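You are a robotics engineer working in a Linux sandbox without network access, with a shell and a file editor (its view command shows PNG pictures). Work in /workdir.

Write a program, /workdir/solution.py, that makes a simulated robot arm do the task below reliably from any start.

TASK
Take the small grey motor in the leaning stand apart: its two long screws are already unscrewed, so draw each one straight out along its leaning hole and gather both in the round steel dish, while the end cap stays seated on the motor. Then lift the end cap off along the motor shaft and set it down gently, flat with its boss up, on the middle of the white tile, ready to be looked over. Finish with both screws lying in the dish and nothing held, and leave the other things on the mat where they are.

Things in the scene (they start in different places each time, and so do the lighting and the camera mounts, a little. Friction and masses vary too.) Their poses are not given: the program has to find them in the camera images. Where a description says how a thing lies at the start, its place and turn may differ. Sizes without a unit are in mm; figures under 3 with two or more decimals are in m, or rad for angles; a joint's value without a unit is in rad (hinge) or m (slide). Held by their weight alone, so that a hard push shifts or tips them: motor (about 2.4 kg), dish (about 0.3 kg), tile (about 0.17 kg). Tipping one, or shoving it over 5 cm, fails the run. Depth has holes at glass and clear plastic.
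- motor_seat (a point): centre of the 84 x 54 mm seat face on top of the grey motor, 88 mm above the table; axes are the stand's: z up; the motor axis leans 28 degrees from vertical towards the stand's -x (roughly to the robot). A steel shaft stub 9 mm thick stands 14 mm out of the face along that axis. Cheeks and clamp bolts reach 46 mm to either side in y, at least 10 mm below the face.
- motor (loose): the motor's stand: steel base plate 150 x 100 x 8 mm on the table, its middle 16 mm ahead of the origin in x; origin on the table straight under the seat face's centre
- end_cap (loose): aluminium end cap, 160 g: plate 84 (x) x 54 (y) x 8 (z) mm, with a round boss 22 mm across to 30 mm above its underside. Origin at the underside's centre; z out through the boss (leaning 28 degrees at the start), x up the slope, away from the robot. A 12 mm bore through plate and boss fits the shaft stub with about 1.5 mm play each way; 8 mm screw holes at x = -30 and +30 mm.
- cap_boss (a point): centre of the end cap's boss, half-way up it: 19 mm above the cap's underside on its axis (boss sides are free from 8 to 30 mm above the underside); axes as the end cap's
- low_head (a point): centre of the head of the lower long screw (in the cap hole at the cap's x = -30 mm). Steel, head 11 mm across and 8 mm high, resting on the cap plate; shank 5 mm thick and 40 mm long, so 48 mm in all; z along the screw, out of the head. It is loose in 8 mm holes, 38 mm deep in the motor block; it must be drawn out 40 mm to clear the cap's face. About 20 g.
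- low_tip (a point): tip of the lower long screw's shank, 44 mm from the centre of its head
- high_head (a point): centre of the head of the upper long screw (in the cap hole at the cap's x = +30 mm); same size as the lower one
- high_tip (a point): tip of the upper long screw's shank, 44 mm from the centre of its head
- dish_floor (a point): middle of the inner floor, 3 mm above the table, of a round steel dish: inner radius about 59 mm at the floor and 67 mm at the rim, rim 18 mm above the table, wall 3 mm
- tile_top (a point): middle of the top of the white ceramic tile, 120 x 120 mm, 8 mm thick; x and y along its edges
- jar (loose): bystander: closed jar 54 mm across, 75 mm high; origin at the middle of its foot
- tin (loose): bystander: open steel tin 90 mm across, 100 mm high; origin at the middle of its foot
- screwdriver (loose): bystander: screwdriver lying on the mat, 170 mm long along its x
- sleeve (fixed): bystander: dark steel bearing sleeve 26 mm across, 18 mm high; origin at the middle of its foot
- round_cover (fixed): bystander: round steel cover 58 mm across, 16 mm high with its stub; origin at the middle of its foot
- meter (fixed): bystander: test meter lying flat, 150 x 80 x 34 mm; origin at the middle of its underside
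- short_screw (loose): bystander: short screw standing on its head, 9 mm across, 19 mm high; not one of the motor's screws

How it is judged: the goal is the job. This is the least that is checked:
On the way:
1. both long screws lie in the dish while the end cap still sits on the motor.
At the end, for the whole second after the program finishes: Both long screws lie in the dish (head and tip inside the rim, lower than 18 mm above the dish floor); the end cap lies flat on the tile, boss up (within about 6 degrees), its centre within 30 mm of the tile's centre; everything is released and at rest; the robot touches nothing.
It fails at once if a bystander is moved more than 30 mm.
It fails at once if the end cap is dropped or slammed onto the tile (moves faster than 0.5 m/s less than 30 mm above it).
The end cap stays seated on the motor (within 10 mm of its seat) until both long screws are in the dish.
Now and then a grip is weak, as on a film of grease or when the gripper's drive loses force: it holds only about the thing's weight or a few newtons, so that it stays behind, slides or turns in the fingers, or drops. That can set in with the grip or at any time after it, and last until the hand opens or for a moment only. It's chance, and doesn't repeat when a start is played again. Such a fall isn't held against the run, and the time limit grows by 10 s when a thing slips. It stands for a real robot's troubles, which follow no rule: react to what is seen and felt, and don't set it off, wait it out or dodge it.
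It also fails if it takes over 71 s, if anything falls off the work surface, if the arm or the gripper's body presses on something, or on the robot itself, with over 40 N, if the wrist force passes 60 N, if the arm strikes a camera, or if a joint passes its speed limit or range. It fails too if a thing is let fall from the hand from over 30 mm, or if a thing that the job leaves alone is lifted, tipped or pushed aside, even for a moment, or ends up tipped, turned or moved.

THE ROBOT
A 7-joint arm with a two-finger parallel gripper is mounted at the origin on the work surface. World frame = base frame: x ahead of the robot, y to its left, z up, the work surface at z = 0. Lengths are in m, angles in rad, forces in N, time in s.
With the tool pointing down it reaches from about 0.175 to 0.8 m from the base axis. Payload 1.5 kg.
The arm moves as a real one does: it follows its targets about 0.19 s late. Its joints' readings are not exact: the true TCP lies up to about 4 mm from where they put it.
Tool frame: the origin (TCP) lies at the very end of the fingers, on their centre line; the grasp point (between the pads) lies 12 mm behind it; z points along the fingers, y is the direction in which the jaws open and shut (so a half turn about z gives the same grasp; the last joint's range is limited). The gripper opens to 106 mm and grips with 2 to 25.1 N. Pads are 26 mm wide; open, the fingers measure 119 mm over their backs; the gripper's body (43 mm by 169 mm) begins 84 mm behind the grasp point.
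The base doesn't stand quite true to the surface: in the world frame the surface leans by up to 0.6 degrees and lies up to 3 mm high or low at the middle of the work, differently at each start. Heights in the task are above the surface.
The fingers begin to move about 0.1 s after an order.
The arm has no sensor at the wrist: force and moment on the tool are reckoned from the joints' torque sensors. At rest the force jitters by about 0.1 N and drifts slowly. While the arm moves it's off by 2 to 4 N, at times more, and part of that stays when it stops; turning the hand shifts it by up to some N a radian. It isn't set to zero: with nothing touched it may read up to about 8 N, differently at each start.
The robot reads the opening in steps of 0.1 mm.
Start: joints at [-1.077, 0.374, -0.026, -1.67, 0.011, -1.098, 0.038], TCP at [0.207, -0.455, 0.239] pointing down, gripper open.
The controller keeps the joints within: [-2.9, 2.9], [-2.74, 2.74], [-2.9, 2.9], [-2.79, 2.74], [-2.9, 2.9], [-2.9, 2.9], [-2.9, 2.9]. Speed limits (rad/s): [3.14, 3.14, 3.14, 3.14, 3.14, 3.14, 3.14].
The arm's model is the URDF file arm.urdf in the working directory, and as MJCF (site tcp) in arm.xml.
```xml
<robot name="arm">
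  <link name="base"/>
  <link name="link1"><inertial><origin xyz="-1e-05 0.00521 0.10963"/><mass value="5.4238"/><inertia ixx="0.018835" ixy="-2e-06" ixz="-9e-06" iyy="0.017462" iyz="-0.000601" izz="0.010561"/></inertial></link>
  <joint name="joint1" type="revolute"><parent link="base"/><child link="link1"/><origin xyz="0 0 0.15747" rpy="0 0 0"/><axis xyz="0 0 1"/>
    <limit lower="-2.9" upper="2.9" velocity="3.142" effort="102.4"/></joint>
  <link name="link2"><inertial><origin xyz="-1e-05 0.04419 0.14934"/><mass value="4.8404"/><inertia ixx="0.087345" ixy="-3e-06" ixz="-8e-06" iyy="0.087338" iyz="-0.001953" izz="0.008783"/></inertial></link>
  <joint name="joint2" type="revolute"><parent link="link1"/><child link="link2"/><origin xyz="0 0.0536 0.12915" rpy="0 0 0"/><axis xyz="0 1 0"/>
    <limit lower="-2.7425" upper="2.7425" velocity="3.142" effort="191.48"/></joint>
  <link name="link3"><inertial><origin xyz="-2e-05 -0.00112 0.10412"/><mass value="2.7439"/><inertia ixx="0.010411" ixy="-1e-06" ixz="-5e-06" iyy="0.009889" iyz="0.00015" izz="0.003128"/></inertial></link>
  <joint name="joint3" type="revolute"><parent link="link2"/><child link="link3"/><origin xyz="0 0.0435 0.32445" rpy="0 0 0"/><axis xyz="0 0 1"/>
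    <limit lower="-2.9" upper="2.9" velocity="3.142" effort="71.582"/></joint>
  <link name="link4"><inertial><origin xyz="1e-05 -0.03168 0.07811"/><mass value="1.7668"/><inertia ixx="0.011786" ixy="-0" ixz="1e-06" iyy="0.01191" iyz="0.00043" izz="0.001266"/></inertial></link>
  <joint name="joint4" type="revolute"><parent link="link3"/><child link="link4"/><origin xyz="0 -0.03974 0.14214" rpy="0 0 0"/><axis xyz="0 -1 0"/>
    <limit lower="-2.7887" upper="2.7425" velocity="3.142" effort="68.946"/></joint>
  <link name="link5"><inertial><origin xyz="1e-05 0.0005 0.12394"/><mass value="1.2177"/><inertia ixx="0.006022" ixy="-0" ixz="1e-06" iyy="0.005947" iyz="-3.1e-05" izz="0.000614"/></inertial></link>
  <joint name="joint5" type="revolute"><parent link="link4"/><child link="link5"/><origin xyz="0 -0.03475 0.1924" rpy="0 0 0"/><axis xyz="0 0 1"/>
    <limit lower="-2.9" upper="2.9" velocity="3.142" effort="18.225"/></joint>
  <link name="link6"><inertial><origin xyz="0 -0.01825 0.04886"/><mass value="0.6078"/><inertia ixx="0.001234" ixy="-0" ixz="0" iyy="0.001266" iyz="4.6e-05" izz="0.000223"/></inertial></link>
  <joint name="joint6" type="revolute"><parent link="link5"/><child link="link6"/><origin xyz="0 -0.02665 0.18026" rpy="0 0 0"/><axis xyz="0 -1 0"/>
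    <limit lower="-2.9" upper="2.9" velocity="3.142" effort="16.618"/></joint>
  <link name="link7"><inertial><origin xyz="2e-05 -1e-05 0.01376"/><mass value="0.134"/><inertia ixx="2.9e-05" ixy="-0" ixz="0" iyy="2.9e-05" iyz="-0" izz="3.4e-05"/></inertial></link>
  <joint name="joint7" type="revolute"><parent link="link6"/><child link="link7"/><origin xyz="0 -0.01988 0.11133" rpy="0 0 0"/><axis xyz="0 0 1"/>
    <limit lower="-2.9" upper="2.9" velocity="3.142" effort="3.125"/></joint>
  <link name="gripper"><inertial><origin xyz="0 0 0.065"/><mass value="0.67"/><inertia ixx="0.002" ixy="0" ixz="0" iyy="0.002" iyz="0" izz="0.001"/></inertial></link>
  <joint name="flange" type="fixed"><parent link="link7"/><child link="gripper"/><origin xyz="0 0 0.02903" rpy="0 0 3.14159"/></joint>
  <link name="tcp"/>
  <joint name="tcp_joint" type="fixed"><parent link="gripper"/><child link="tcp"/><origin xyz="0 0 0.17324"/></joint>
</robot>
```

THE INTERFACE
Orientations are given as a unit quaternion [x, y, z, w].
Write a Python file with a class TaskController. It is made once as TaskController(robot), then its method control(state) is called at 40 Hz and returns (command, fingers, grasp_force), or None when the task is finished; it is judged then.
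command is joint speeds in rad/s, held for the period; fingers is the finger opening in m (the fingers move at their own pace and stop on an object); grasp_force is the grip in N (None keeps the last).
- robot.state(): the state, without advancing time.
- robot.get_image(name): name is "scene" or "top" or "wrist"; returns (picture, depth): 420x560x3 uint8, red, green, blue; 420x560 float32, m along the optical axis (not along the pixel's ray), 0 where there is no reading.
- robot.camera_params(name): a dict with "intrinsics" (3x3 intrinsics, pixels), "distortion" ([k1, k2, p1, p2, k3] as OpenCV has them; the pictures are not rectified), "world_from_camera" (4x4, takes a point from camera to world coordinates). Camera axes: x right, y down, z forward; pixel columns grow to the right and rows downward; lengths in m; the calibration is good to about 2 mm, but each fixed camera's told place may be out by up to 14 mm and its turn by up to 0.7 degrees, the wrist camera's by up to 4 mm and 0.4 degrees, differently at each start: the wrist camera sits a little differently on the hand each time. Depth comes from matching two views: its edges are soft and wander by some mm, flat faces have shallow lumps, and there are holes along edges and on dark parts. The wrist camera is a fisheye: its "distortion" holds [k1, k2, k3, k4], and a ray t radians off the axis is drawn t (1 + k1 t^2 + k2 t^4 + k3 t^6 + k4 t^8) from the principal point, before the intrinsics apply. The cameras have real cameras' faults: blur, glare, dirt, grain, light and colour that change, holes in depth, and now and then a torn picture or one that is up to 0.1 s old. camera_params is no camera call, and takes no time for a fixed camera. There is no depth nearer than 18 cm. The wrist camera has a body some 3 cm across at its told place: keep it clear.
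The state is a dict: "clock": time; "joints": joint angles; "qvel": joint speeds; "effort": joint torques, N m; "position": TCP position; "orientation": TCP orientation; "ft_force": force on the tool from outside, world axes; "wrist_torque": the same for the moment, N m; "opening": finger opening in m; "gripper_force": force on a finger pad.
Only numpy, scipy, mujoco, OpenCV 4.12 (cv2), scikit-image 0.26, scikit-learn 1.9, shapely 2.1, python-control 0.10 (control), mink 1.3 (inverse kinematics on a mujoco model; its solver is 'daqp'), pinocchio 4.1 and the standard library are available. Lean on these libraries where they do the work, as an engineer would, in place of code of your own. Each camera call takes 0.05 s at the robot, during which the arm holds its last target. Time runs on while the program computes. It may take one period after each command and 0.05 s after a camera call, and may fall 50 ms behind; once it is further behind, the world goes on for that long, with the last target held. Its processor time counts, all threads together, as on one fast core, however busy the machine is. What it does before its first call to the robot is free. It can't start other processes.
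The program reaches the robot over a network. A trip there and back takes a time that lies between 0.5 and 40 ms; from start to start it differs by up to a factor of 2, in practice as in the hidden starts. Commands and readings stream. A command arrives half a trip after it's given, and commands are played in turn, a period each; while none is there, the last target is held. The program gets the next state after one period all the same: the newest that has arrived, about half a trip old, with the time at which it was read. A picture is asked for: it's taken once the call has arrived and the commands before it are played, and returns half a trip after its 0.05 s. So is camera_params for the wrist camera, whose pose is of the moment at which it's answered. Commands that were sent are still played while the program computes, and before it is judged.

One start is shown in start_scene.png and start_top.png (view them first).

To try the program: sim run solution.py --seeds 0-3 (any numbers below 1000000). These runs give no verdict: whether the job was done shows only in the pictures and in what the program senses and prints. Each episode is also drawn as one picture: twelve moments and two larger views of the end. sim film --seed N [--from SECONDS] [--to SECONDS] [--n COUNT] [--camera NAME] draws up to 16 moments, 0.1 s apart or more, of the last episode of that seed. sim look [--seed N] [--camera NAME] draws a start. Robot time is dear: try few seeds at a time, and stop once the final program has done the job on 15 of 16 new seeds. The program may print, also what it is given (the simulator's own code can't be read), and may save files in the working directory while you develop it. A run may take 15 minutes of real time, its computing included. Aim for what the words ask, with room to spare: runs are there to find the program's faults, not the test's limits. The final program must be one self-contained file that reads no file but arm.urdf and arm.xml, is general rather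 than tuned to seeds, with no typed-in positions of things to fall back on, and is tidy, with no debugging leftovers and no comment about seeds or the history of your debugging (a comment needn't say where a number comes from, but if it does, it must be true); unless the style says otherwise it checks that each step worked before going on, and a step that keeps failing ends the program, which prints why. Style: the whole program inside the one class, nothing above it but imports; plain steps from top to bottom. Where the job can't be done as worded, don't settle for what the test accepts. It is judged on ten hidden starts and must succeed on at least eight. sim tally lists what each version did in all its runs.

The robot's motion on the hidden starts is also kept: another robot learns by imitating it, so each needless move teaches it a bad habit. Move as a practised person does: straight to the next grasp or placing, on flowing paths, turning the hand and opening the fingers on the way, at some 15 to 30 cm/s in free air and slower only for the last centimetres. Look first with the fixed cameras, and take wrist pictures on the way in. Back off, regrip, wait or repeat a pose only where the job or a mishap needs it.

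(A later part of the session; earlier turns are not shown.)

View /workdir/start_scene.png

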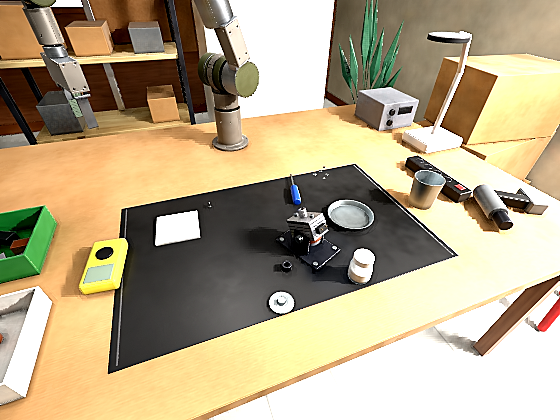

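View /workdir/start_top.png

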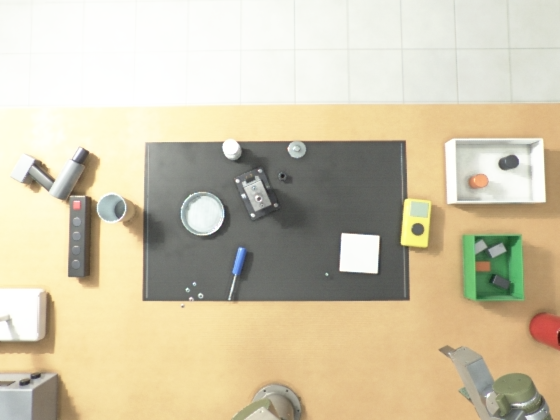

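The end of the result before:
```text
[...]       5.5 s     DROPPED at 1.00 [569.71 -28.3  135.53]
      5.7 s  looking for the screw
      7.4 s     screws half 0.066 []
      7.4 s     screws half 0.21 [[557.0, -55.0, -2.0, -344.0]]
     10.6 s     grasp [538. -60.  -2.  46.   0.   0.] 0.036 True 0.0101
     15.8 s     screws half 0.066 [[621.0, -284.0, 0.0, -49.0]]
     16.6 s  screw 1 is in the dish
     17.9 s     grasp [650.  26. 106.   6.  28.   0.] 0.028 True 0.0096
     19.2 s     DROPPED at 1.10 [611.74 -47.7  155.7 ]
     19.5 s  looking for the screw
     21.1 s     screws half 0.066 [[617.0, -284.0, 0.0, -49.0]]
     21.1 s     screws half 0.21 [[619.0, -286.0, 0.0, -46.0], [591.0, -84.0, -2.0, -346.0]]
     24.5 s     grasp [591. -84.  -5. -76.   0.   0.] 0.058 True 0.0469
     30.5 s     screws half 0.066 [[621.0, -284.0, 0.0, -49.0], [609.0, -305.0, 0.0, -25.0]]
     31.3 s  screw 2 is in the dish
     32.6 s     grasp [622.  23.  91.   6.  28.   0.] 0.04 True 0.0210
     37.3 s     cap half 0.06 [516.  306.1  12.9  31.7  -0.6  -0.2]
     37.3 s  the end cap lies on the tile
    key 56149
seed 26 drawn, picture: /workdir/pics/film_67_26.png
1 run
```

```bash
cd /workdir; sed -n 1,375p solution.py; awk 'length>120' solution.py; wc -l solution.py
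```

```bash
cd /workdir; sed -n 375,800p solution.py
```

```text
import cv2
import mink
import mujoco
import numpy as np
from scipy.optimize import least_squares
from scipy.spatial.transform import Rotation


class TaskController:
    """Draws the motor's two screws into the dish, then sets its end cap on the tile.

    The steps are generators: each `yield` lets one control period pass.
    A pose is (x, y, z, yaw, tilt, roll) of the hand, or of a face that the hand would point at.
    With all three angles zero the hand points straight down; tilt swings its tip forward.
    """

    DT = 0.025
    START_JOINTS = np.array([-1.077, 0.374, -0.026, -1.67, 0.011, -1.098, 0.038])
    FAST = 0.27                                   # m/s in free air
    TURN_RATE = 0.8                               # rad/s
    FULL_GRIP, LIGHT_GRIP = 25.0, 6.0             # N
    LEAN = np.radians(28)                         # of the motor's axis
    LAY_TILT = np.radians(58)                     # of the hand as it lays a drawn screw down
    PLATE_HEIGHT = 0.088 + 0.008 * np.cos(LEAN)   # of the seated cap's upper face, at its middle
    LOW_SCREW, BOSS, HIGH_SCREW = -0.031, 0.0, 0.031   # where to grasp along the cap's x
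    HEAD_WIDTH, BOSS_WIDTH = 0.011, 0.022
    DISH_RADIUS = 0.062
    GAP = 0.0015                                  # from the fingertips to the face under a grasp
    HOVER = 0.08                                  # over the cap: a move from the side ends well above the boss
    FACE_BIAS = 0.0013                            # a face is felt this much higher than it is seen
    LOOKOUTS = ((-0.08, 0.0), (-0.1, 0.1), (-0.1, -0.1), (0.02, 0.0), (-0.17, 0.0))   # from where a thing fell
    TRIES = 4

    def __init__(self, robot):
        cv2.setNumThreads(1)
        model = mujoco.MjModel.from_xml_path("arm.xml")
        self.arm = mink.Configuration(model, self.START_JOINTS)
        self.hand_task = mink.FrameTask("tcp", "site", position_cost=1.0, orientation_cost=0.3)
        # The wrist is nearly straight at the motor, so the elbow rather than joint 5 leans the hand sideways.
        self.elbow_task = mink.PostureTask(model, cost=[0, 0, 1e-3, 0, 2e-3, 0, 0], gain=0.2)
        self.elbow_task.set_target(np.zeros(7))
        self.limits = [mink.ConfigurationLimit(model, min_distance_from_limits=0.05),
                       mink.VelocityLimit(model, {f"joint{i}": 2.4 for i in range(1, 8)})]
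        self.goal = self.pose_of(self.arm.get_transform_frame_to_world("tcp", "site").as_matrix())
        self.sent = self.goal.copy()
        self.moves = []
        self.track = []
        self.fingers, self.grip = 0.106, self.FULL_GRIP
        self.in_dish = []
        self.robot = robot
        self.steps = self.job()

    def control(self, state):
        self.sense(state)
        try:
            next(self.steps)
        except StopIteration:
            return None
        except RuntimeError as why:
            self.say(f"giving up: {why}")
            return None
        return self.follow(), self.fingers, self.grip

    def say(self, news):
        print(f"{self.state['clock']:5.1f} s  {news}")

    # ------------------------------------------------------------------ the job

    def job(self):
        self.calibrate_wrist_camera()
        self.survey()
        rough = self.plate
        yield from self.locate_cap()
        # The top camera's error at the motor is much the same at the dish and the tile.
        self.dish[:3] += (self.plate - rough)[:3]
        self.tile[:3] += (self.plate - rough)[:3]
        yield from self.gather_screw(self.LOW_SCREW, count=1, next_grasp=self.HIGH_SCREW)
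        yield from self.gather_screw(self.HIGH_SCREW, count=2, next_grasp=self.BOSS)
        yield from self.move_cap()

    def locate_cap(self):
        """Comes in along the motor's axis and takes wrist pictures until two agree on the cap's pose."""
        self.fingers = 0.028
        yield from self.move(self.offset(self.plate, self.LOW_SCREW, up=0.125), self.FAST, 0.5)
        self.start_move(self.offset(self.plate, self.LOW_SCREW, up=0.05), 0.1, 0.5)
        yield from self.wait(0.2)
        fits = []
        for _ in range(10):
            yield from self.wait(0.25)
            fit = self.fit_cap(self.look("wrist"), self.plate)
            if fit is None:
                continue
            twins = [other for other in fits if np.all(abs(self.seen_from(fit, other)) < [0.003, 0.001, 0.0012])]
            fits.append(fit)
            self.plate = self.offset(np.mean([fit] + twins, axis=0), up=self.FACE_BIAS)
            self.start_move(self.offset(self.plate, self.LOW_SCREW, up=0.05), 0.15, 0.25)
            if twins:
                return
        raise RuntimeError("the wrist camera gets no steady fix on the end cap")

    def gather_screw(self, hole, count, next_grasp):
        """Brings one screw to the dish, from its hole or from wherever it has fallen, and ends over the
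        next grasp. The dish should then hold `count` screws."""
        hold = yield from self.draw_screw(hole)
        for tries_left in range(self.TRIES, -1, -1):
            laid = hold is not None and (yield from self.lay_in_dish(*hold))
            if laid and (yield from self.return_and_count(next_grasp, count)):
                break
            where, screw, around = yield from self.search_screw(hole, count, self.dish if laid else self.hand)
            if where == "dish" or (where is None and laid):
                if where is None:
                    self.say("the screw was let go in the dish and shows nowhere else")
                yield from self.move(self.offset(self.plate, next_grasp, up=self.HOVER), self.FAST, 0.4)
                break
            if where is None:
                raise RuntimeError(f"screw {count} has fallen where it cannot be seen")
            if not tries_left:
                raise RuntimeError(f"screw {count} does not get into the dish")
            if where == "hole":
                yield from self.locate_cap()
                yield from self.move(self.offset(self.plate, hole, up=0.06), 0.15)
                hold = yield from self.draw_screw(hole)
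            else:
                hold = yield from self.pick_up_screw(screw, around)
        self.say(f"screw {count} is in the dish")

    def draw_screw(self, hole):
        """Draws a screw out along its hole. Gives how it is held (see lay_in_dish), or None if it is not."""
        head = self.offset(self.plate, hole)
        if not (yield from self.take(head, 0.028, self.HEAD_WIDTH, self.offset(head, up=0.075), guided=0.034)):
            return None
        # The head is held 44 mm from the tip, which is to end up just over the dish's floor.
        return np.array([-0.017, 0, 0.044 * np.cos(self.LAY_TILT) + 0.004]), 0.0, self.LAY_TILT

    def pick_up_screw(self, screw, around):
        """Picks up a fallen screw with the first grasp that has room. Gives how it is held, or None."""
        across = [((x, 0.0, 0.0), np.radians(turn), opening, self.HEAD_WIDTH)
                  for turn, opening in ((0, 0.024), (0, 0.018), (30, 0.036), (-30, 0.036))
                  for x in ((-0.02,) if turn else (-0.016, -0.012, -0.028))]
        # The tip lies so low that the fingers must go down until they touch the table.
        end_to_end = [((0.0, y, -0.003), np.pi / 2, 0.058, 0.048) for y in (0.0, 0.008, -0.008)]
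        for place, turn, opening, width in across + end_to_end:
            face = self.turned(self.offset(screw, *place), turn)
            if self.has_room(self.at_height(face, screw[2]), opening, around):
                break
        else:
            raise RuntimeError("the fallen screw lies where the hand has no room")
        yield from self.reach_over(face, opening)
        if not (yield from self.take(face, opening, width, self.at_height(face, 0.14))):
            return None
        if width > self.HEAD_WIDTH:
            return np.array([0, 0, 0.008]), np.copysign(np.pi / 2, face[3] - self.bearing(face)), 0.0
        return np.array([np.sign(self.seen_from(face, screw)[0]) * -0.018, 0, 0.008]), 0.0, 0.0

    def lay_in_dish(self, place, turn, tilt):
        """Lays the held screw on the freer side of the dish. With the hand at `place` (x, y, up in the dish's
        pose), turned and tilted so, the screw would lie in the middle. Tells if it was held to the end."""
        side = 1 if sum(self.seen_from(self.dish, screw)[1] for screw in self.in_dish) < 0 else -1
        spot = self.offset(self.dish, *(place + [0, side * 0.016, 0])) + [0, 0, 0, turn, tilt, 0]

        def carry():
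            yield from self.move(spot + [0, 0, 0.065 if tilt else 0.1, 0, 0, 0], self.FAST, 0.4)
            yield from self.move(spot + [0, 0, 0.02, 0, 0, 0], 0.18)

        def lower():
            yield from self.move(spot, 0.07)
            yield from self.arrive()

        if (yield from self.guard(self.empty, carry())):
            return False
        yield from self.touch_down(lower(), 12)
        if self.empty():
            return False
        yield from self.release(self.held_width + 0.017)
        return True

    def return_and_count(self, next_grasp, count):
        """Withdraws from the dish and goes back over the motor, checking on the way that the dish holds
        so many screws."""
        yield from self.move(self.offset(self.dish, -0.06, up=0.1) + [0, 0, 0, 0, self.LEAN, 0], self.FAST, 0.4)
        self.fingers = 0.04 if next_grasp == self.BOSS else 0.028
        seconds = self.start_move(self.offset(self.plate, next_grasp, up=self.HOVER), self.FAST, 0.4)
        seen = False
        for share in (0.3, 0.25, 0.45):
            yield from self.wait(share * seconds)
            seen = seen or self.count_in_dish(self.look("wrist")) >= count
        return seen

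    def search_screw(self, hole, count, near):
        """Looks for a missing screw. Gives "dish", "hole", "table" or None; for "table" also the screw's pose
        and the points seen round it."""
        self.say("looking for the screw")
        for shift in self.LOOKOUTS:
            view, table = yield from self.look_down(near, shift)
            if self.count_in_dish(view) >= count:
                return "dish", None, None
            if self.in_hole(view, hole):
                return "hole", None, None
            for screw in self.find_screws(view, table, 0.21):
                if np.linalg.norm((screw - self.dish)[:2]) > self.DISH_RADIUS:
                    return "table", screw, self.points_round(view, screw)
        return None, None, None

    def move_cap(self):
        """Brings the end cap to the tile, from its seat or from wherever it has fallen."""
        plate, around = self.plate, None
        for _ in range(self.TRIES):
            held = yield from self.lift_cap(plate, around)
            if held and (yield from self.set_cap_down()):
                view = self.look("wrist")
                if self.on_tile(self.find_cap(view, self.tile, 0.06)):
                    break
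            plate, around = yield from self.search_cap(self.hand)
            if self.on_tile(plate):
                break
        else:
            raise RuntimeError("the end cap does not get onto the tile")
        self.say("the end cap lies on the tile")

    def lift_cap(self, plate, around):
        """Lifts the cap by its boss: off the shaft, or off the table if the points round it there are given."""
        if around is None:
            return (yield from self.take(plate, 0.04, self.BOSS_WIDTH, self.offset(plate, up=0.045)))
        upright = np.r_[plate[:2], plate[2] + 0.002, self.bearing(plate), 0, 0]
        for turn in np.radians([0, 30, -30, 60, -60, 89]):
            face = self.turned(upright, turn)
            if self.has_room(face, 0.036, around):
                break
        else:
            raise RuntimeError("the fallen end cap lies where the hand has no room")
        yield from self.reach_over(face, 0.036)
        near_tile = np.linalg.norm((plate - self.tile)[:2]) < 0.1
        return (yield from self.take(face, 0.036, self.BOSS_WIDTH, self.at_height(face, 0.06 if near_tile else 0.16)))

    def set_cap_down(self):
        """Carries the cap to the tile, lowers it until it is felt to stand, and lets go. Tells if it did."""
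        spot = np.r_[self.offset(self.tile, up=0.008 + self.GAP)[:3], self.goal[3], 0, 0]

        def carry():
            yield from self.move(self.at_height(spot, min(self.goal[2], 0.1)), self.FAST, 0.4)
            yield from self.move(self.offset(spot, up=0.03), 0.18)
            yield from self.move(self.offset(spot, up=0.024), 0.045)

        def lower():
            yield from self.move(self.offset(spot, up=0.01), 0.045)
            yield from self.move(self.offset(spot, up=-0.012), 0.012, 0.2)

        if (yield from self.guard(self.empty, carry())):
            return False
        yield from self.touch_down(lower(), 5)
        if not self.empty() and self.seen_from(spot, self.hand)[2] > 0.0075:
            self.say("the end cap has shifted in the fingers; a light grip lets the tile set it straight")
            self.grip = self.LIGHT_GRIP
            yield from self.move(self.offset(self.goal, up=0.001), 0.05, 0.1)
            yield from self.wait(0.3)
            yield from self.touch_down(self.move(self.offset(spot, up=-0.012), 0.012, 0.2), 5)
        if self.empty():
            return False
        yield from self.release(0.045)
        yield from self.move(self.offset(spot, up=0.035), 0.2)
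        yield from self.move(self.offset(spot, -0.03, up=0.08), 0.2)
        yield from self.arrive()
        return True

    def search_cap(self, near):
        """Looks for the cap. Gives the pose of its plate and, unless it is on its seat, the points round it."""
        self.say("looking for the end cap")
        self.fingers = 0.04
        if np.linalg.norm((near - self.plate)[:3]) < 0.06:
            yield from self.move(self.offset(self.plate, -0.01, up=0.075), 0.15)
            yield from self.arrive()
            plate = self.find_cap(self.look("wrist"), self.offset(self.plate, up=-0.008), 0.05)
            if plate is not None:
                return np.r_[plate[:3], self.plate[3:]], None
        for shift in self.LOOKOUTS:
            view, table = yield from self.look_down(near, shift)
            plate = self.find_cap(view, table, 0.21)
            if plate is not None:
                return plate, self.points_round(view, plate)
            plate = self.find_cap(view, self.offset(self.plate, up=-0.008), 0.05)
            if plate is not None:
                yield from self.move(self.offset(self.plate, up=self.HOVER), self.FAST)
                return np.r_[plate[:3], self.plate[3:]], None
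        raise RuntimeError("the end cap is not to be seen lying boss up")

    def on_tile(self, plate):
        return (plate is not None and np.linalg.norm((plate - self.tile)[:2]) < 0.012
                and np.linalg.norm(plate[4:]) < np.radians(4))

    def look_down(self, near, shift):
        """Takes a still wrist picture from over a place. Gives it, and the table's pose at that place."""
        below = np.r_[near[:2], self.tile[2] - 0.008, self.bearing(near), 0, 0]
        self.fingers = 0.03
        if self.goal[2] < 0.14:
            yield from self.move(self.offset(self.goal, up=0.15 - self.goal[2]), 0.2)
        yield from self.move(self.offset(below, *shift, 0.17), self.FAST, 0.4)
        yield from self.arrive()
        view = self.look("wrist")
        return view, self.level(view, below, 0.2, 0.2)

    def reach_over(self, face, opening):
        self.fingers = opening
        yield from self.move(self.at_height(face, 0.15), self.FAST, 0.4)

    def take(self, face, opening, width, clear, guided=0.006):
        """Grasps the thing on a face and lifts it to a pose. Tells if it is held. A thing that slips before
        it is `guided` high is back in its place, and is gripped afresh."""
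        def lifted():
            return self.seen_from(face, self.hand)[2] - self.GAP

        def slipping():
            return self.empty() or (self.state["gripper_force"] < 0.7 * self.grip and lifted() < 0.005)

        for _ in range(self.TRIES):
            if not (yield from self.grasp(face, opening, width)):
                return False
            if not (yield from self.guard(slipping, self.move(clear, 0.11))):
                return True
            if lifted() > guided:
                return False
            self.say("the grip is weak; gripping again")
            self.fingers = opening
            yield from self.halt()
        raise RuntimeError("the grip keeps failing")

    def grasp(self, face, opening, width):
        """Brings the fingertips down to a face and closes them. Tells if they hold a thing that wide."""
        def descend():
            if self.seen_from(face, self.goal)[2] > 0.018:
                yield from self.move(self.offset(face, up=0.018), 0.16)
            yield from self.move(self.offset(face, up=self.GAP), 0.05, 0.25)
            yield from self.arrive()

        self.fingers, self.grip, self.held_width = opening, self.FULL_GRIP, width
        yield from self.wait(0.4, or_until=lambda: self.state["opening"] > width + 0.004)
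        if (yield from self.guard(lambda: self.state["gripper_force"] > 1, descend())):
            yield from self.halt(back=0.001)
            if self.seen_from(face, self.hand)[2] > 0.0065:
                self.say("the fingers ran into something")
                return False
            yield from self.arrive()
        self.fingers = 0.0
        yield from self.wait(0.15)
        yield from self.wait(0.4, or_until=lambda: self.state["gripper_force"] > 0.8 * self.grip or self.empty())
        return abs(self.state["opening"] - width) < 0.004

    def release(self, opening):
        self.fingers = opening
        yield from self.wait(0.5, or_until=lambda: self.state["opening"] > opening - 0.008)

    def empty(self):
        return self.state["opening"] < (0.016 if self.held_width == self.BOSS_WIDTH else 0.0025)

    def touch_down(self, steps, newtons):
        """Runs the steps of a descent, but halts if the upward force grows by so much or the hand is empty."""
        rest = self.state["ft_force"][2]
        if (yield from self.guard(lambda: self.state["ft_force"][2] - rest > newtons or self.empty(), steps)):
            yield from self.halt()

    def has_room(self, face, opening, points):
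        """Whether the open hand can come down onto a face without meeting the points."""
        x, y, up = self.seen_from(face, points).T
        beyond_pad = abs(y) - opening / 2
        fingers = (abs(x) < 0.015) & (beyond_pad > -0.001) & (beyond_pad < 0.008 + up / 10) & (up > 0.004)
        body = (abs(x) < 0.027) & (abs(y) < 0.09) & (up > 0.088)
        return np.count_nonzero(fingers | body) < 6

    # ------------------------------------------------------------------ poses

    @staticmethod
    def frame(pose):
        matrix = np.eye(4)
        matrix[:3, :3] = Rotation.from_euler("ZYX", [pose[3], -pose[4], np.pi + pose[5]]).as_matrix()
        matrix[:3, 3] = pose[:3]
        return matrix
744 solution.py
```

```text
        return matrix

    @staticmethod
    def pose_of(matrix):
        yaw, pitch, roll = Rotation.from_matrix(matrix[:3, :3]).as_euler("ZYX")
        return np.r_[matrix[:3, 3], yaw, -pitch, roll % (2 * np.pi) - np.pi]

    def offset(self, pose, x=0.0, y=0.0, up=0.0):
        """The pose shifted along its own axes; `up` is backwards along the fingers."""
        return np.r_[self.frame(pose)[:3] @ [x, y, -up, 1], pose[3:]]

    def seen_from(self, pose, other):
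        """The x, y and up of another pose, or of points, along the axes of a pose."""
        return (other[..., :3] - pose[:3]) @ self.frame(pose)[:3, :3] * [1, 1, -1]

    @staticmethod
    def at_height(pose, z):
        return np.r_[pose[:2], z, pose[3:]]

    @staticmethod
    def bearing(pose):
        return np.arctan2(pose[1], pose[0])

    def turned(self, pose, turn):
        """An upright pose turned so far, give or take the half turn that keeps the camera outward."""
        from_bearing = (pose[3] + turn - self.bearing(pose) + np.pi / 2) % np.pi - np.pi / 2
        return np.r_[pose[:3], self.bearing(pose) + from_bearing, 0, 0]

    # ------------------------------------------------------------------ moving

    def sense(self, state):
        self.state = state
        hand = np.eye(4)
        hand[:3, :3], hand[:3, 3] = Rotation.from_quat(state["orientation"]).as_matrix(), state["position"]
        self.hand = self.pose_of(hand)
        self.track = self.track[-15:] + [np.r_[state["clock"], self.hand]]

    def start_move(self, pose, speed, ramp=0.3):
        """Adds a straight move to those under way; moves that overlap blend into one path.
        Gives the time until it begins to slow down."""
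        step = pose - self.goal
        seconds = max(np.linalg.norm(step[:3]) / speed, np.linalg.norm(step[3:]) / self.TURN_RATE, self.DT)
        self.moves.append([0.0, seconds, ramp, step])
        self.goal = np.array(pose)
        return seconds

    def move(self, pose, speed, ramp=0.3):
        """Returns as the move begins to slow down, so that the next one flows out of it."""
        yield from self.wait(self.start_move(pose, speed, ramp))

    def wait(self, seconds, or_until=lambda: False):
        for _ in range(round(seconds / self.DT)):
            if or_until():
                return
            yield

    def arrive(self):
        while self.moves:
            yield
        yield from self.wait(0.4, or_until=lambda: np.linalg.norm((self.hand - self.goal)[:3]) < 0.002)

    def halt(self, back=0.0):
        """Takes the target, which runs ahead of the arm, back to where the hand is."""
        self.start_move(self.offset(self.hand, up=back), self.FAST, 2 * self.DT)
        yield

    def guard(self, event, steps):
        """Runs the steps, but drops them and their moves if the event comes first. Tells if it came."""
        for _ in steps:
            if event():
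                self.moves, self.goal = [], self.sent.copy()
                return True
            yield
        return False

    def follow(self):
        """Advances the moves by one period and gives the joint speeds that follow them."""
        def run_up(t, ramp):
            u = min(max(t, 0), ramp)
            return u / 2 - ramp / (2 * np.pi) * np.sin(np.pi * u / ramp) + max(t - ramp, 0)

        self.sent = self.goal.copy()
        for move in self.moves:
            move[0] += self.DT
            t, seconds, ramp, step = move
            self.sent -= step * (1 - (run_up(t, ramp) - run_up(t - seconds, ramp)) / seconds)
        self.moves = [move for move in self.moves if move[0] < move[1] + move[2]]
        self.hand_task.set_target(mink.SE3.from_matrix(self.frame(self.sent)))
        speeds = mink.solve_ik(self.arm, [self.hand_task, self.elbow_task], self.DT, "daqp",
                               damping=1e-7, limits=self.limits)
        self.arm.integrate_inplace(speeds, self.DT)
        return speeds

    # ------------------------------------------------------------------ finding things

    def calibrate_wrist_camera(self):
        """Corrects the wrist camera's place on the hand by where it sees the fingers against the wood."""
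        self.cameras = {name: self.robot.camera_params(name) for name in ("top", "wrist")}
        self.sense(self.robot.state())
        self.mount = np.linalg.inv(self.frame(self.hand)) @ self.cameras["wrist"]["world_from_camera"]
        half = self.state["opening"] * 500
        outline = (([9, half, -0.7], [-10, half, -0.7]), ([-13, half, -5], [-13, half, -48]))   # of a pad
        edges = np.concatenate([self.edge(*np.multiply(ends[::side], [1, side, 1]), 14)
                                for side in (-1, 1) for ends in outline])
        for _ in range(self.TRIES):
            view = dict(self.look("wrist"), world_from_camera=self.mount)
            warmth = cv2.GaussianBlur(view["picture"].astype(np.float32) @ np.float32([1, 0, -1]), (0, 0), 0.8)
            shift, share = self.fit_edges(view, warmth, edges, lambda shift, points: points + shift, (8, 5, 3, 2))
            if share > 0.7:
                self.mount[:3, 3] -= shift
                return
        self.say("the fingers do not show clearly; keeping the wrist camera's told place")

    def survey(self):
        """Finds the motor, the dish and the tile with the top camera, over the table in front of the robot."""
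        step, half = 0.003, np.array([0.27, 0.48])
        y, x = np.mgrid[-28:29, -28:29] * step
        rim = np.exp(-((np.hypot(x, y) - 0.067) / 0.005) ** 2).astype(np.float32)
        reaches = [np.maximum(abs(x * np.cos(a) + y * np.sin(a)), abs(y * np.cos(a) - x * np.sin(a)))
                   for a in np.radians(np.arange(0, 90, 10))]
        squares = [np.clip((0.06 - reach) / step + 0.5, 0, 1).astype(np.float32) for reach in reaches]
        for _ in range(self.TRIES):
            view = self.look("top")
            table = self.level(view, np.array([0.55, 0, 0, 0, 0, 0]), *half)
            picture, points = self.rectify(view, self.offset(table, up=0.012), *half, step)
            points[..., 2] += 0.012
            votes, yaw, motor = self.find_motor(points, half, step)

            height = np.clip(np.nan_to_num(points[..., 2]), 0, 0.025).astype(np.float32)
            _, dish_match, _, dish = cv2.minMaxLoc(cv2.matchTemplate(height, rim, cv2.TM_CCOEFF_NORMED))
            matches = np.max([sum(cv2.matchTemplate(layer, square, cv2.TM_CCOEFF_NORMED)
                                  for layer in (picture.min(axis=2), height)) / 2 for square in squares], axis=0)
            for taken in (dish, ((motor + half) / step - 28).astype(int).tolist()):
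                cv2.circle(matches, taken, 35, 0, -1)
            _, tile_match, _, tile = cv2.minMaxLoc(matches)

            if votes > 100 and dish_match > 0.4 and tile_match > 0.55:
                dish, tile = (self.offset(table, *(np.add(at, 28) * step - half))[:2] for at in (dish, tile))
                self.plate = np.r_[self.offset(table, *motor)[:2], self.PLATE_HEIGHT, -yaw, self.LEAN, 0]
                self.plate[3] = self.match_outline(view, self.plate + [0, 0, table[2], 0, 0, 0])[1][3]
                self.dish = np.r_[dish, 0.003, self.bearing(dish), 0, 0]
                self.tile = np.r_[tile, 0.008, self.bearing(tile), 0, 0]
                return
        raise RuntimeError("the top camera does not show the motor, the dish and the tile")

    def find_motor(self, points, half, step):
        """Lets the points on the broadest tall thing vote for the cap's slanting plate: (votes, turn, x and y)."""
        points = points[points[..., 2] > 0.06]
        tall = points[(points[:, 2] > 0.08) & (points[:, 2] < 0.135)]
        cover = np.histogram2d(tall[:, 1], tall[:, 0], [np.arange(-end, end, step) for end in half[::-1]])[0] > 0
        middle = np.array(cv2.minMaxLoc(cv2.GaussianBlur(cover.astype(np.float32), (0, 0), 7))[3]) * step - half
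        near = points[np.linalg.norm(points[:, :2] - middle, axis=1) < 0.08] - [*middle, self.PLATE_HEIGHT]
        candidates = []
        for turn in np.radians(np.arange(-48, 49, 3)):
            axes = np.array([[np.cos(turn), np.sin(turn)], [-np.sin(turn), np.cos(turn)]])
            along, across = axes @ near[:, :2].T
            for shift in np.arange(-0.033, 0.01, step):
                on = (abs(along - shift) < 0.037) & (abs(near[:, 2] - (along - shift) * np.tan(self.LEAN)) < 0.005)
                votes = np.convolve(np.histogram(across[on], 30, (-0.045, 0.045))[0], np.ones(18), "valid")
                candidates.append((votes.max(), turn, middle + [shift, (votes.argmax() - 6) * step] @ axes))
        return max(candidates, key=lambda candidate: candidate[0])

    def match_outline(self, view, guess):
        """Seeks the cap's plate, flat and brighter than its surroundings, near a guess: (match, pose)."""
        plate = self.onto_face(view, guess, 0.05, 0.04)
        step, candidates = 0.0015, []
        for turn in np.radians(np.arange(-12, 13, 4)):
            pose = plate + [0, 0, 0, turn, 0, 0]
            picture, points = self.rectify(view, pose, 0.084, 0.069, step)
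            grey = cv2.GaussianBlur(np.sqrt(picture.mean(axis=2)), (0, 0), 1.0)
            rise_y, rise_x = np.tanh(np.array(np.gradient(grey)) / 0.3)
            sides, ends = cv2.blur(rise_y, (53, 1)), cv2.blur(rise_x, (1, 33))
            flat = cv2.blur(np.nan_to_num(np.sign(0.004 - abs(points[..., 2]))), (57, 37))
            # On this grid the plate reaches 28 cells along x and 18 along y from its middle.
            match = (sides[:-36, 28:-28] - sides[36:, 28:-28] + 0.6 * (ends[18:-18, :-56] - ends[18:-18, 56:])
                     + flat[18:-18, 28:-28])
            _, best, _, at = cv2.minMaxLoc(match)
            candidates.append((best, self.offset(pose, *(np.array(at) - 28) * step)))
        return max(candidates, key=lambda candidate: candidate[0])

    def fit_cap(self, view, guess):
        """The pose of the seated cap's plate, from its depth and its outline in a wrist picture, or None."""
        match, plate = self.match_outline(view, guess)

        def moved(numbers):
            return self.offset(plate, *numbers[:2]) + [0, 0, 0, numbers[2] / 0.04, 0, 0]

        def place(numbers, points):
            frame = self.frame(moved(numbers))
            return points @ frame[:3, :3].T + frame[:3, 3]

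        corners = np.array([[42, 27, 0], [-42, 27, 0], [-42, -27, 0], [42, -27, 0]])
        edges = np.concatenate([self.edge(0.93 * a + 0.07 * b, 0.07 * a + 0.93 * b, count)
                                for a, b, count in zip(corners, np.roll(corners, -1, axis=0), (24, 12, 24, 12))])
        fingertips = self.project(view, self.offset(view["hand"], 0.013)[None, :3])[0, 1]
        edges = edges[self.project(view, place(np.zeros(3), edges[:, 0]))[:, 1] < fingertips - 4]
        if match < 2.0 or len(edges) < 30:
            return None
        grey = cv2.GaussianBlur(view["picture"].astype(np.float32).mean(axis=2), (0, 0), 0.7)
        for reach in (4, 3):
            plate = self.onto_face(view, plate, 0.04, 0.025)
            numbers, share = self.fit_edges(view, grey, edges, place, [reach], glare=True)
            plate = moved(numbers)
        return plate if share > 0.7 else None

    def find_cap(self, view, base, half):
        """The pose of the plate of a cap that lies boss up on or near the base's plane, or None."""
        step = 0.002
        height = self.height_map(view, base, half, step)
        radius = np.hypot(*np.mgrid[-13:14, -13:14]) * step
        shares = []
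        for inner, outer, low, high in ((0.006, 0.0105, 0.024, 0.048), (0.014, 0.025, 0.004, 0.022)):
            ring = ((radius > inner) & (radius < outer)).astype(np.float32)
            evidence = np.nan_to_num(np.sign((height - low) * (high - height)))
            shares.append(cv2.filter2D(evidence, -1, ring / ring.sum(), borderType=cv2.BORDER_CONSTANT))
        _, best, _, at = cv2.minMaxLoc(np.minimum(*shares) + 0.2 * sum(shares))
        if best < 0.35:
            return None
        plate = self.offset(base, *(np.array(at) - len(height) // 2) * step, 0.012)
        plate = self.level(view, self.onto_face(view, plate, 0.025, 0.025), 0.026, 0.026)
        points = self.rectify(view, self.offset(plate, up=0.022), 0.018, 0.018, 0.001)[1]
        top = points[abs(points[..., 2]) < 0.003]
        if len(top) < 80:
            return None
        return self.offset(plate, *cv2.minEnclosingCircle(top[:, :2].astype(np.float32) * 1000)[0] / np.float32(1000),
                           self.FACE_BIAS)

    def find_screws(self, view, base, half):
        """The poses of long screws lying on or near the base's plane: under their middles, x towards the tip."""
        step = 0.002
        height = np.nan_to_num(self.height_map(view, base, half, step))
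        ground = cv2.medianBlur(np.clip(height * 4000 + 40, 0, 255).astype(np.uint8), 15) / 4000 - 0.01
        relief = np.where(height - ground > 0.013, 0.02, np.clip(height - ground, 0, 0.009)).astype(np.float32)
        y, x = np.mgrid[-16:17, -16:17].astype(np.float32) * step
        turns, matches = np.radians(np.arange(0, 360, 12)).tolist(), []
        for turn in turns:
            along, across = x * np.cos(turn) + y * np.sin(turn), y * np.cos(turn) - x * np.sin(turn)
            radius = np.where(along < -0.016, 0.0055, 0.0025)
            inside = np.clip(np.minimum(0.024 - abs(along), radius - abs(across)) / step + 0.6, 0, 1)
            shape = inside * np.minimum(0.0035 - 0.07 * along + 0.7 * radius, 0.009)
            window = (abs(along) < 0.031) & (abs(across) < radius + 0.004)
            # One minus the squared misfit in the window, as a share of the screw's own squared height.
            matches.append((2 * cv2.filter2D(relief, -1, shape) - cv2.filter2D(relief ** 2, -1, window * 1.0))
                           / np.sum(shape ** 2))
        matches, screws, taken = np.array(matches), [], np.zeros(height.shape, np.uint8)
        candidates = np.argwhere(matches > 0.63)
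        for index, row, column in candidates[np.argsort(-matches[matches > 0.63])]:
            reach = 0.02 / step * np.array([np.cos(turns[index]), np.sin(turns[index])])
            head, tip = (np.round([column, row] + sign * reach).astype(int).tolist() for sign in (-1, 1))
            line = cv2.line(np.zeros_like(taken), head, tip, 1)
            if np.sum(line & taken) < 0.25 * np.sum(line):
                cv2.line(taken, head, tip, 1, 4)
                middle = self.offset(base, *(np.array([column, row]) - len(height) // 2) * step, ground[row, column])
                screws.append(np.r_[middle[:3], base[3] - turns[index], 0, 0])
        return screws

    def in_hole(self, view, hole):
        """Whether a screw's head stands on the seated cap there."""
        plate = self.fit_cap(view, self.plate)
        if plate is None:
            return False
        points = self.rectify(view, self.offset(plate, hole, up=0.008), 0.004, 0.004, 0.001)[1]
        return np.mean(abs(points[..., 2]) < 0.0035) > 0.4

    def count_in_dish(self, view):
        screws = self.find_screws(view, self.level(view, self.dish, 0.08, 0.08), 0.066)
        screws = [screw for screw in screws if np.linalg.norm((screw - self.dish)[:2]) < self.DISH_RADIUS]
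        if len(screws) >= len(self.in_dish):
            self.in_dish = screws
        return len(screws)

    # ------------------------------------------------------------------ pictures

    def look(self, name):
        picture, depth = self.robot.get_image(name)
        self.sense(self.robot.state())
        view = dict(self.cameras[name], picture=picture, depth=depth)
        if name == "wrist":
            # The picture was taken as the call began.
            clock, *poses = np.transpose(self.track)
            view["hand"] = np.array([np.interp(clock[-1] - 0.05, clock, values) for values in poses])
            view["world_from_camera"] = self.frame(view["hand"]) @ self.mount
        return view

    def project(self, view, points):
        camera = np.linalg.inv(view["world_from_camera"])
        local = points @ camera[:3, :3].T + camera[:3, 3]
        return cv2.fisheye.projectPoints(local[None], np.zeros(3), np.zeros(3),
                                         view["intrinsics"], view["distortion"])[0][0]

    def rectify(self, view, pose, half_x, half_y, step):
        """The picture and the seen points (x, y, up in the pose; NaN in holes) on a grid in the pose's plane."""
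        nx, ny = round(half_x / step), round(half_y / step)
        plane = np.linalg.inv(view["world_from_camera"]) @ self.frame(pose)
        to_camera = plane[:3, [0, 1, 3]] @ [[step, 0, -nx * step], [0, step, -ny * step], [0, 0, 1]]
        lens = cv2.fisheye if len(view["distortion"]) == 4 else cv2
        maps = lens.initUndistortRectifyMap(view["intrinsics"], view["distortion"], np.linalg.inv(to_camera),
                                            np.eye(3), (2 * nx + 1, 2 * ny + 1), cv2.CV_32FC1)
        picture = cv2.remap(view["picture"], *maps, cv2.INTER_LINEAR).astype(np.float32)
        depth = cv2.remap(view["depth"], *maps, cv2.INTER_NEAREST)
        y, x = np.mgrid[-ny:ny + 1, -nx:nx + 1] * step
        share = np.where(depth > 0, depth, np.nan) / (plane[2, 0] * x + plane[2, 1] * y + plane[2, 3])
        eye = np.linalg.inv(plane)[:3, 3] * [1, 1, -1]
        return picture, eye + share[..., None] * (np.dstack([x, y, 0 * x]) - eye)

    def height_map(self, view, base, half, step):
        """Heights over a square of the base's plane, as seen from straight above; NaN where nothing is seen."""
        points = self.rectify(view, base, half + 0.015, half + 0.015, step / 2)[1]
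        points = points[np.all(abs(points[..., :2]) < half - step, axis=2)]
        n = round(half / step)
        columns, rows = np.round(points[:, :2] / step).astype(int).T + n
        total, count = (cv2.GaussianBlur(np.bincount(rows * (2 * n + 1) + columns, weights, (2 * n + 1) ** 2)
                                         .reshape(2 * n + 1, -1), (3, 3), 0.4)
                        for weights in (points[:, 2], np.ones(len(points))))
        return (total / np.where(count > 0.2, count, np.nan)).astype(np.float32)

    def points_round(self, view, pose):
        """The world points that a view shows round a pose, up to the height of the motor and beyond."""
        points = self.rectify(view, pose, 0.3, 0.3, 0.002)[1]
        frame = self.frame(pose)
        return points[points[..., 2] > 0.002] * [1, 1, -1] @ frame[:3, :3].T + frame[:3, 3]

    def level(self, view, pose, half_x, half_y):
        """The pose raised and leant onto the main plane that the view shows round it."""
        points = self.rectify(view, pose, half_x, half_y, half_x / 30)[1]
        points = points[abs(points[..., 2]) < 0.04]
        if len(points) < 100:
            return pose
        terms, up = np.c_[points[:, :2], np.ones(len(points))], points[:, 2]
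        plane = np.array([0, 0, np.median(up)])
        for margin in np.array([1.0, 0.5, 0.35, 0.25]) * min(0.012, half_x / 5):
            on = abs(terms @ plane - up) < margin
            plane = np.linalg.lstsq(terms[on], up[on], rcond=None)[0]
        return self.offset(pose, up=plane[2]) + [0, 0, 0, 0, plane[0], -plane[1]]

    def onto_face(self, view, pose, half_x, half_y):
        """The pose moved along its normal onto the main parallel face near it, if depth shows one."""
        up = self.rectify(view, pose, half_x, half_y, 0.002)[1][..., 2]
        up = up[abs(up) < 0.025]
        if up.size < 60:
            return pose
        counts, levels = np.histogram(up, 50, (-0.025, 0.025))
        commonest = levels[np.convolve(counts, np.ones(3), "same").argmax()] + 0.0005
        return self.offset(pose, up=np.median(up[abs(up - commonest) < 0.003]))

    @staticmethod
    def edge(start, end, count):
        """Pairs of close points along a model edge whose ends are given in mm."""
        points = np.linspace(start, end, count) / 1000
        return np.stack([points, points + (points[1] - points[0]) / 10], axis=1)

    def fit_edges(self, view, grey, edges, place, reaches, glare=False):
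        """Fits the three numbers with which `place` lays model edges (bright side on their right) on a
        wrist picture, searching so many pixels in each round. Also gives the share of points that agree."""
        def misfit(unknowns):
            # With glare, a fourth unknown takes up how far the bright side swells, in thousands of pixels.
            model = self.project(view, place(unknowns[:3], edges[:, 0]))
            return np.sum((model - found) * normal, axis=1) - 1000 * unknowns[3:].sum()

        unknowns = np.zeros(4 if glare else 3)
        for reach in reaches:
            pixels, ahead = (self.project(view, place(unknowns[:3], edges[:, i])) for i in (0, 1))
            normal = (ahead - pixels)[:, ::-1] * [-1, 1] / np.linalg.norm(ahead - pixels, axis=1, keepdims=True)
            shifts = np.arange(-reach - 0.5, reach + 0.6, 0.25)
            lines = (pixels[:, None] + shifts[:, None] * normal[:, None]).astype(np.float32)
            values = cv2.remap(grey, lines, None, cv2.INTER_CUBIC)
            found = pixels + normal * shifts[2 + np.argmax(values[:, 4:] - values[:, :-4], axis=1), None]
            fit = least_squares(misfit, unknowns, loss="soft_l1", f_scale=reach / 8, x_scale=1e-3, max_nfev=8)
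            unknowns = fit.x
        return unknowns[:3], np.mean(abs(fit.fun) < 1.0)
```

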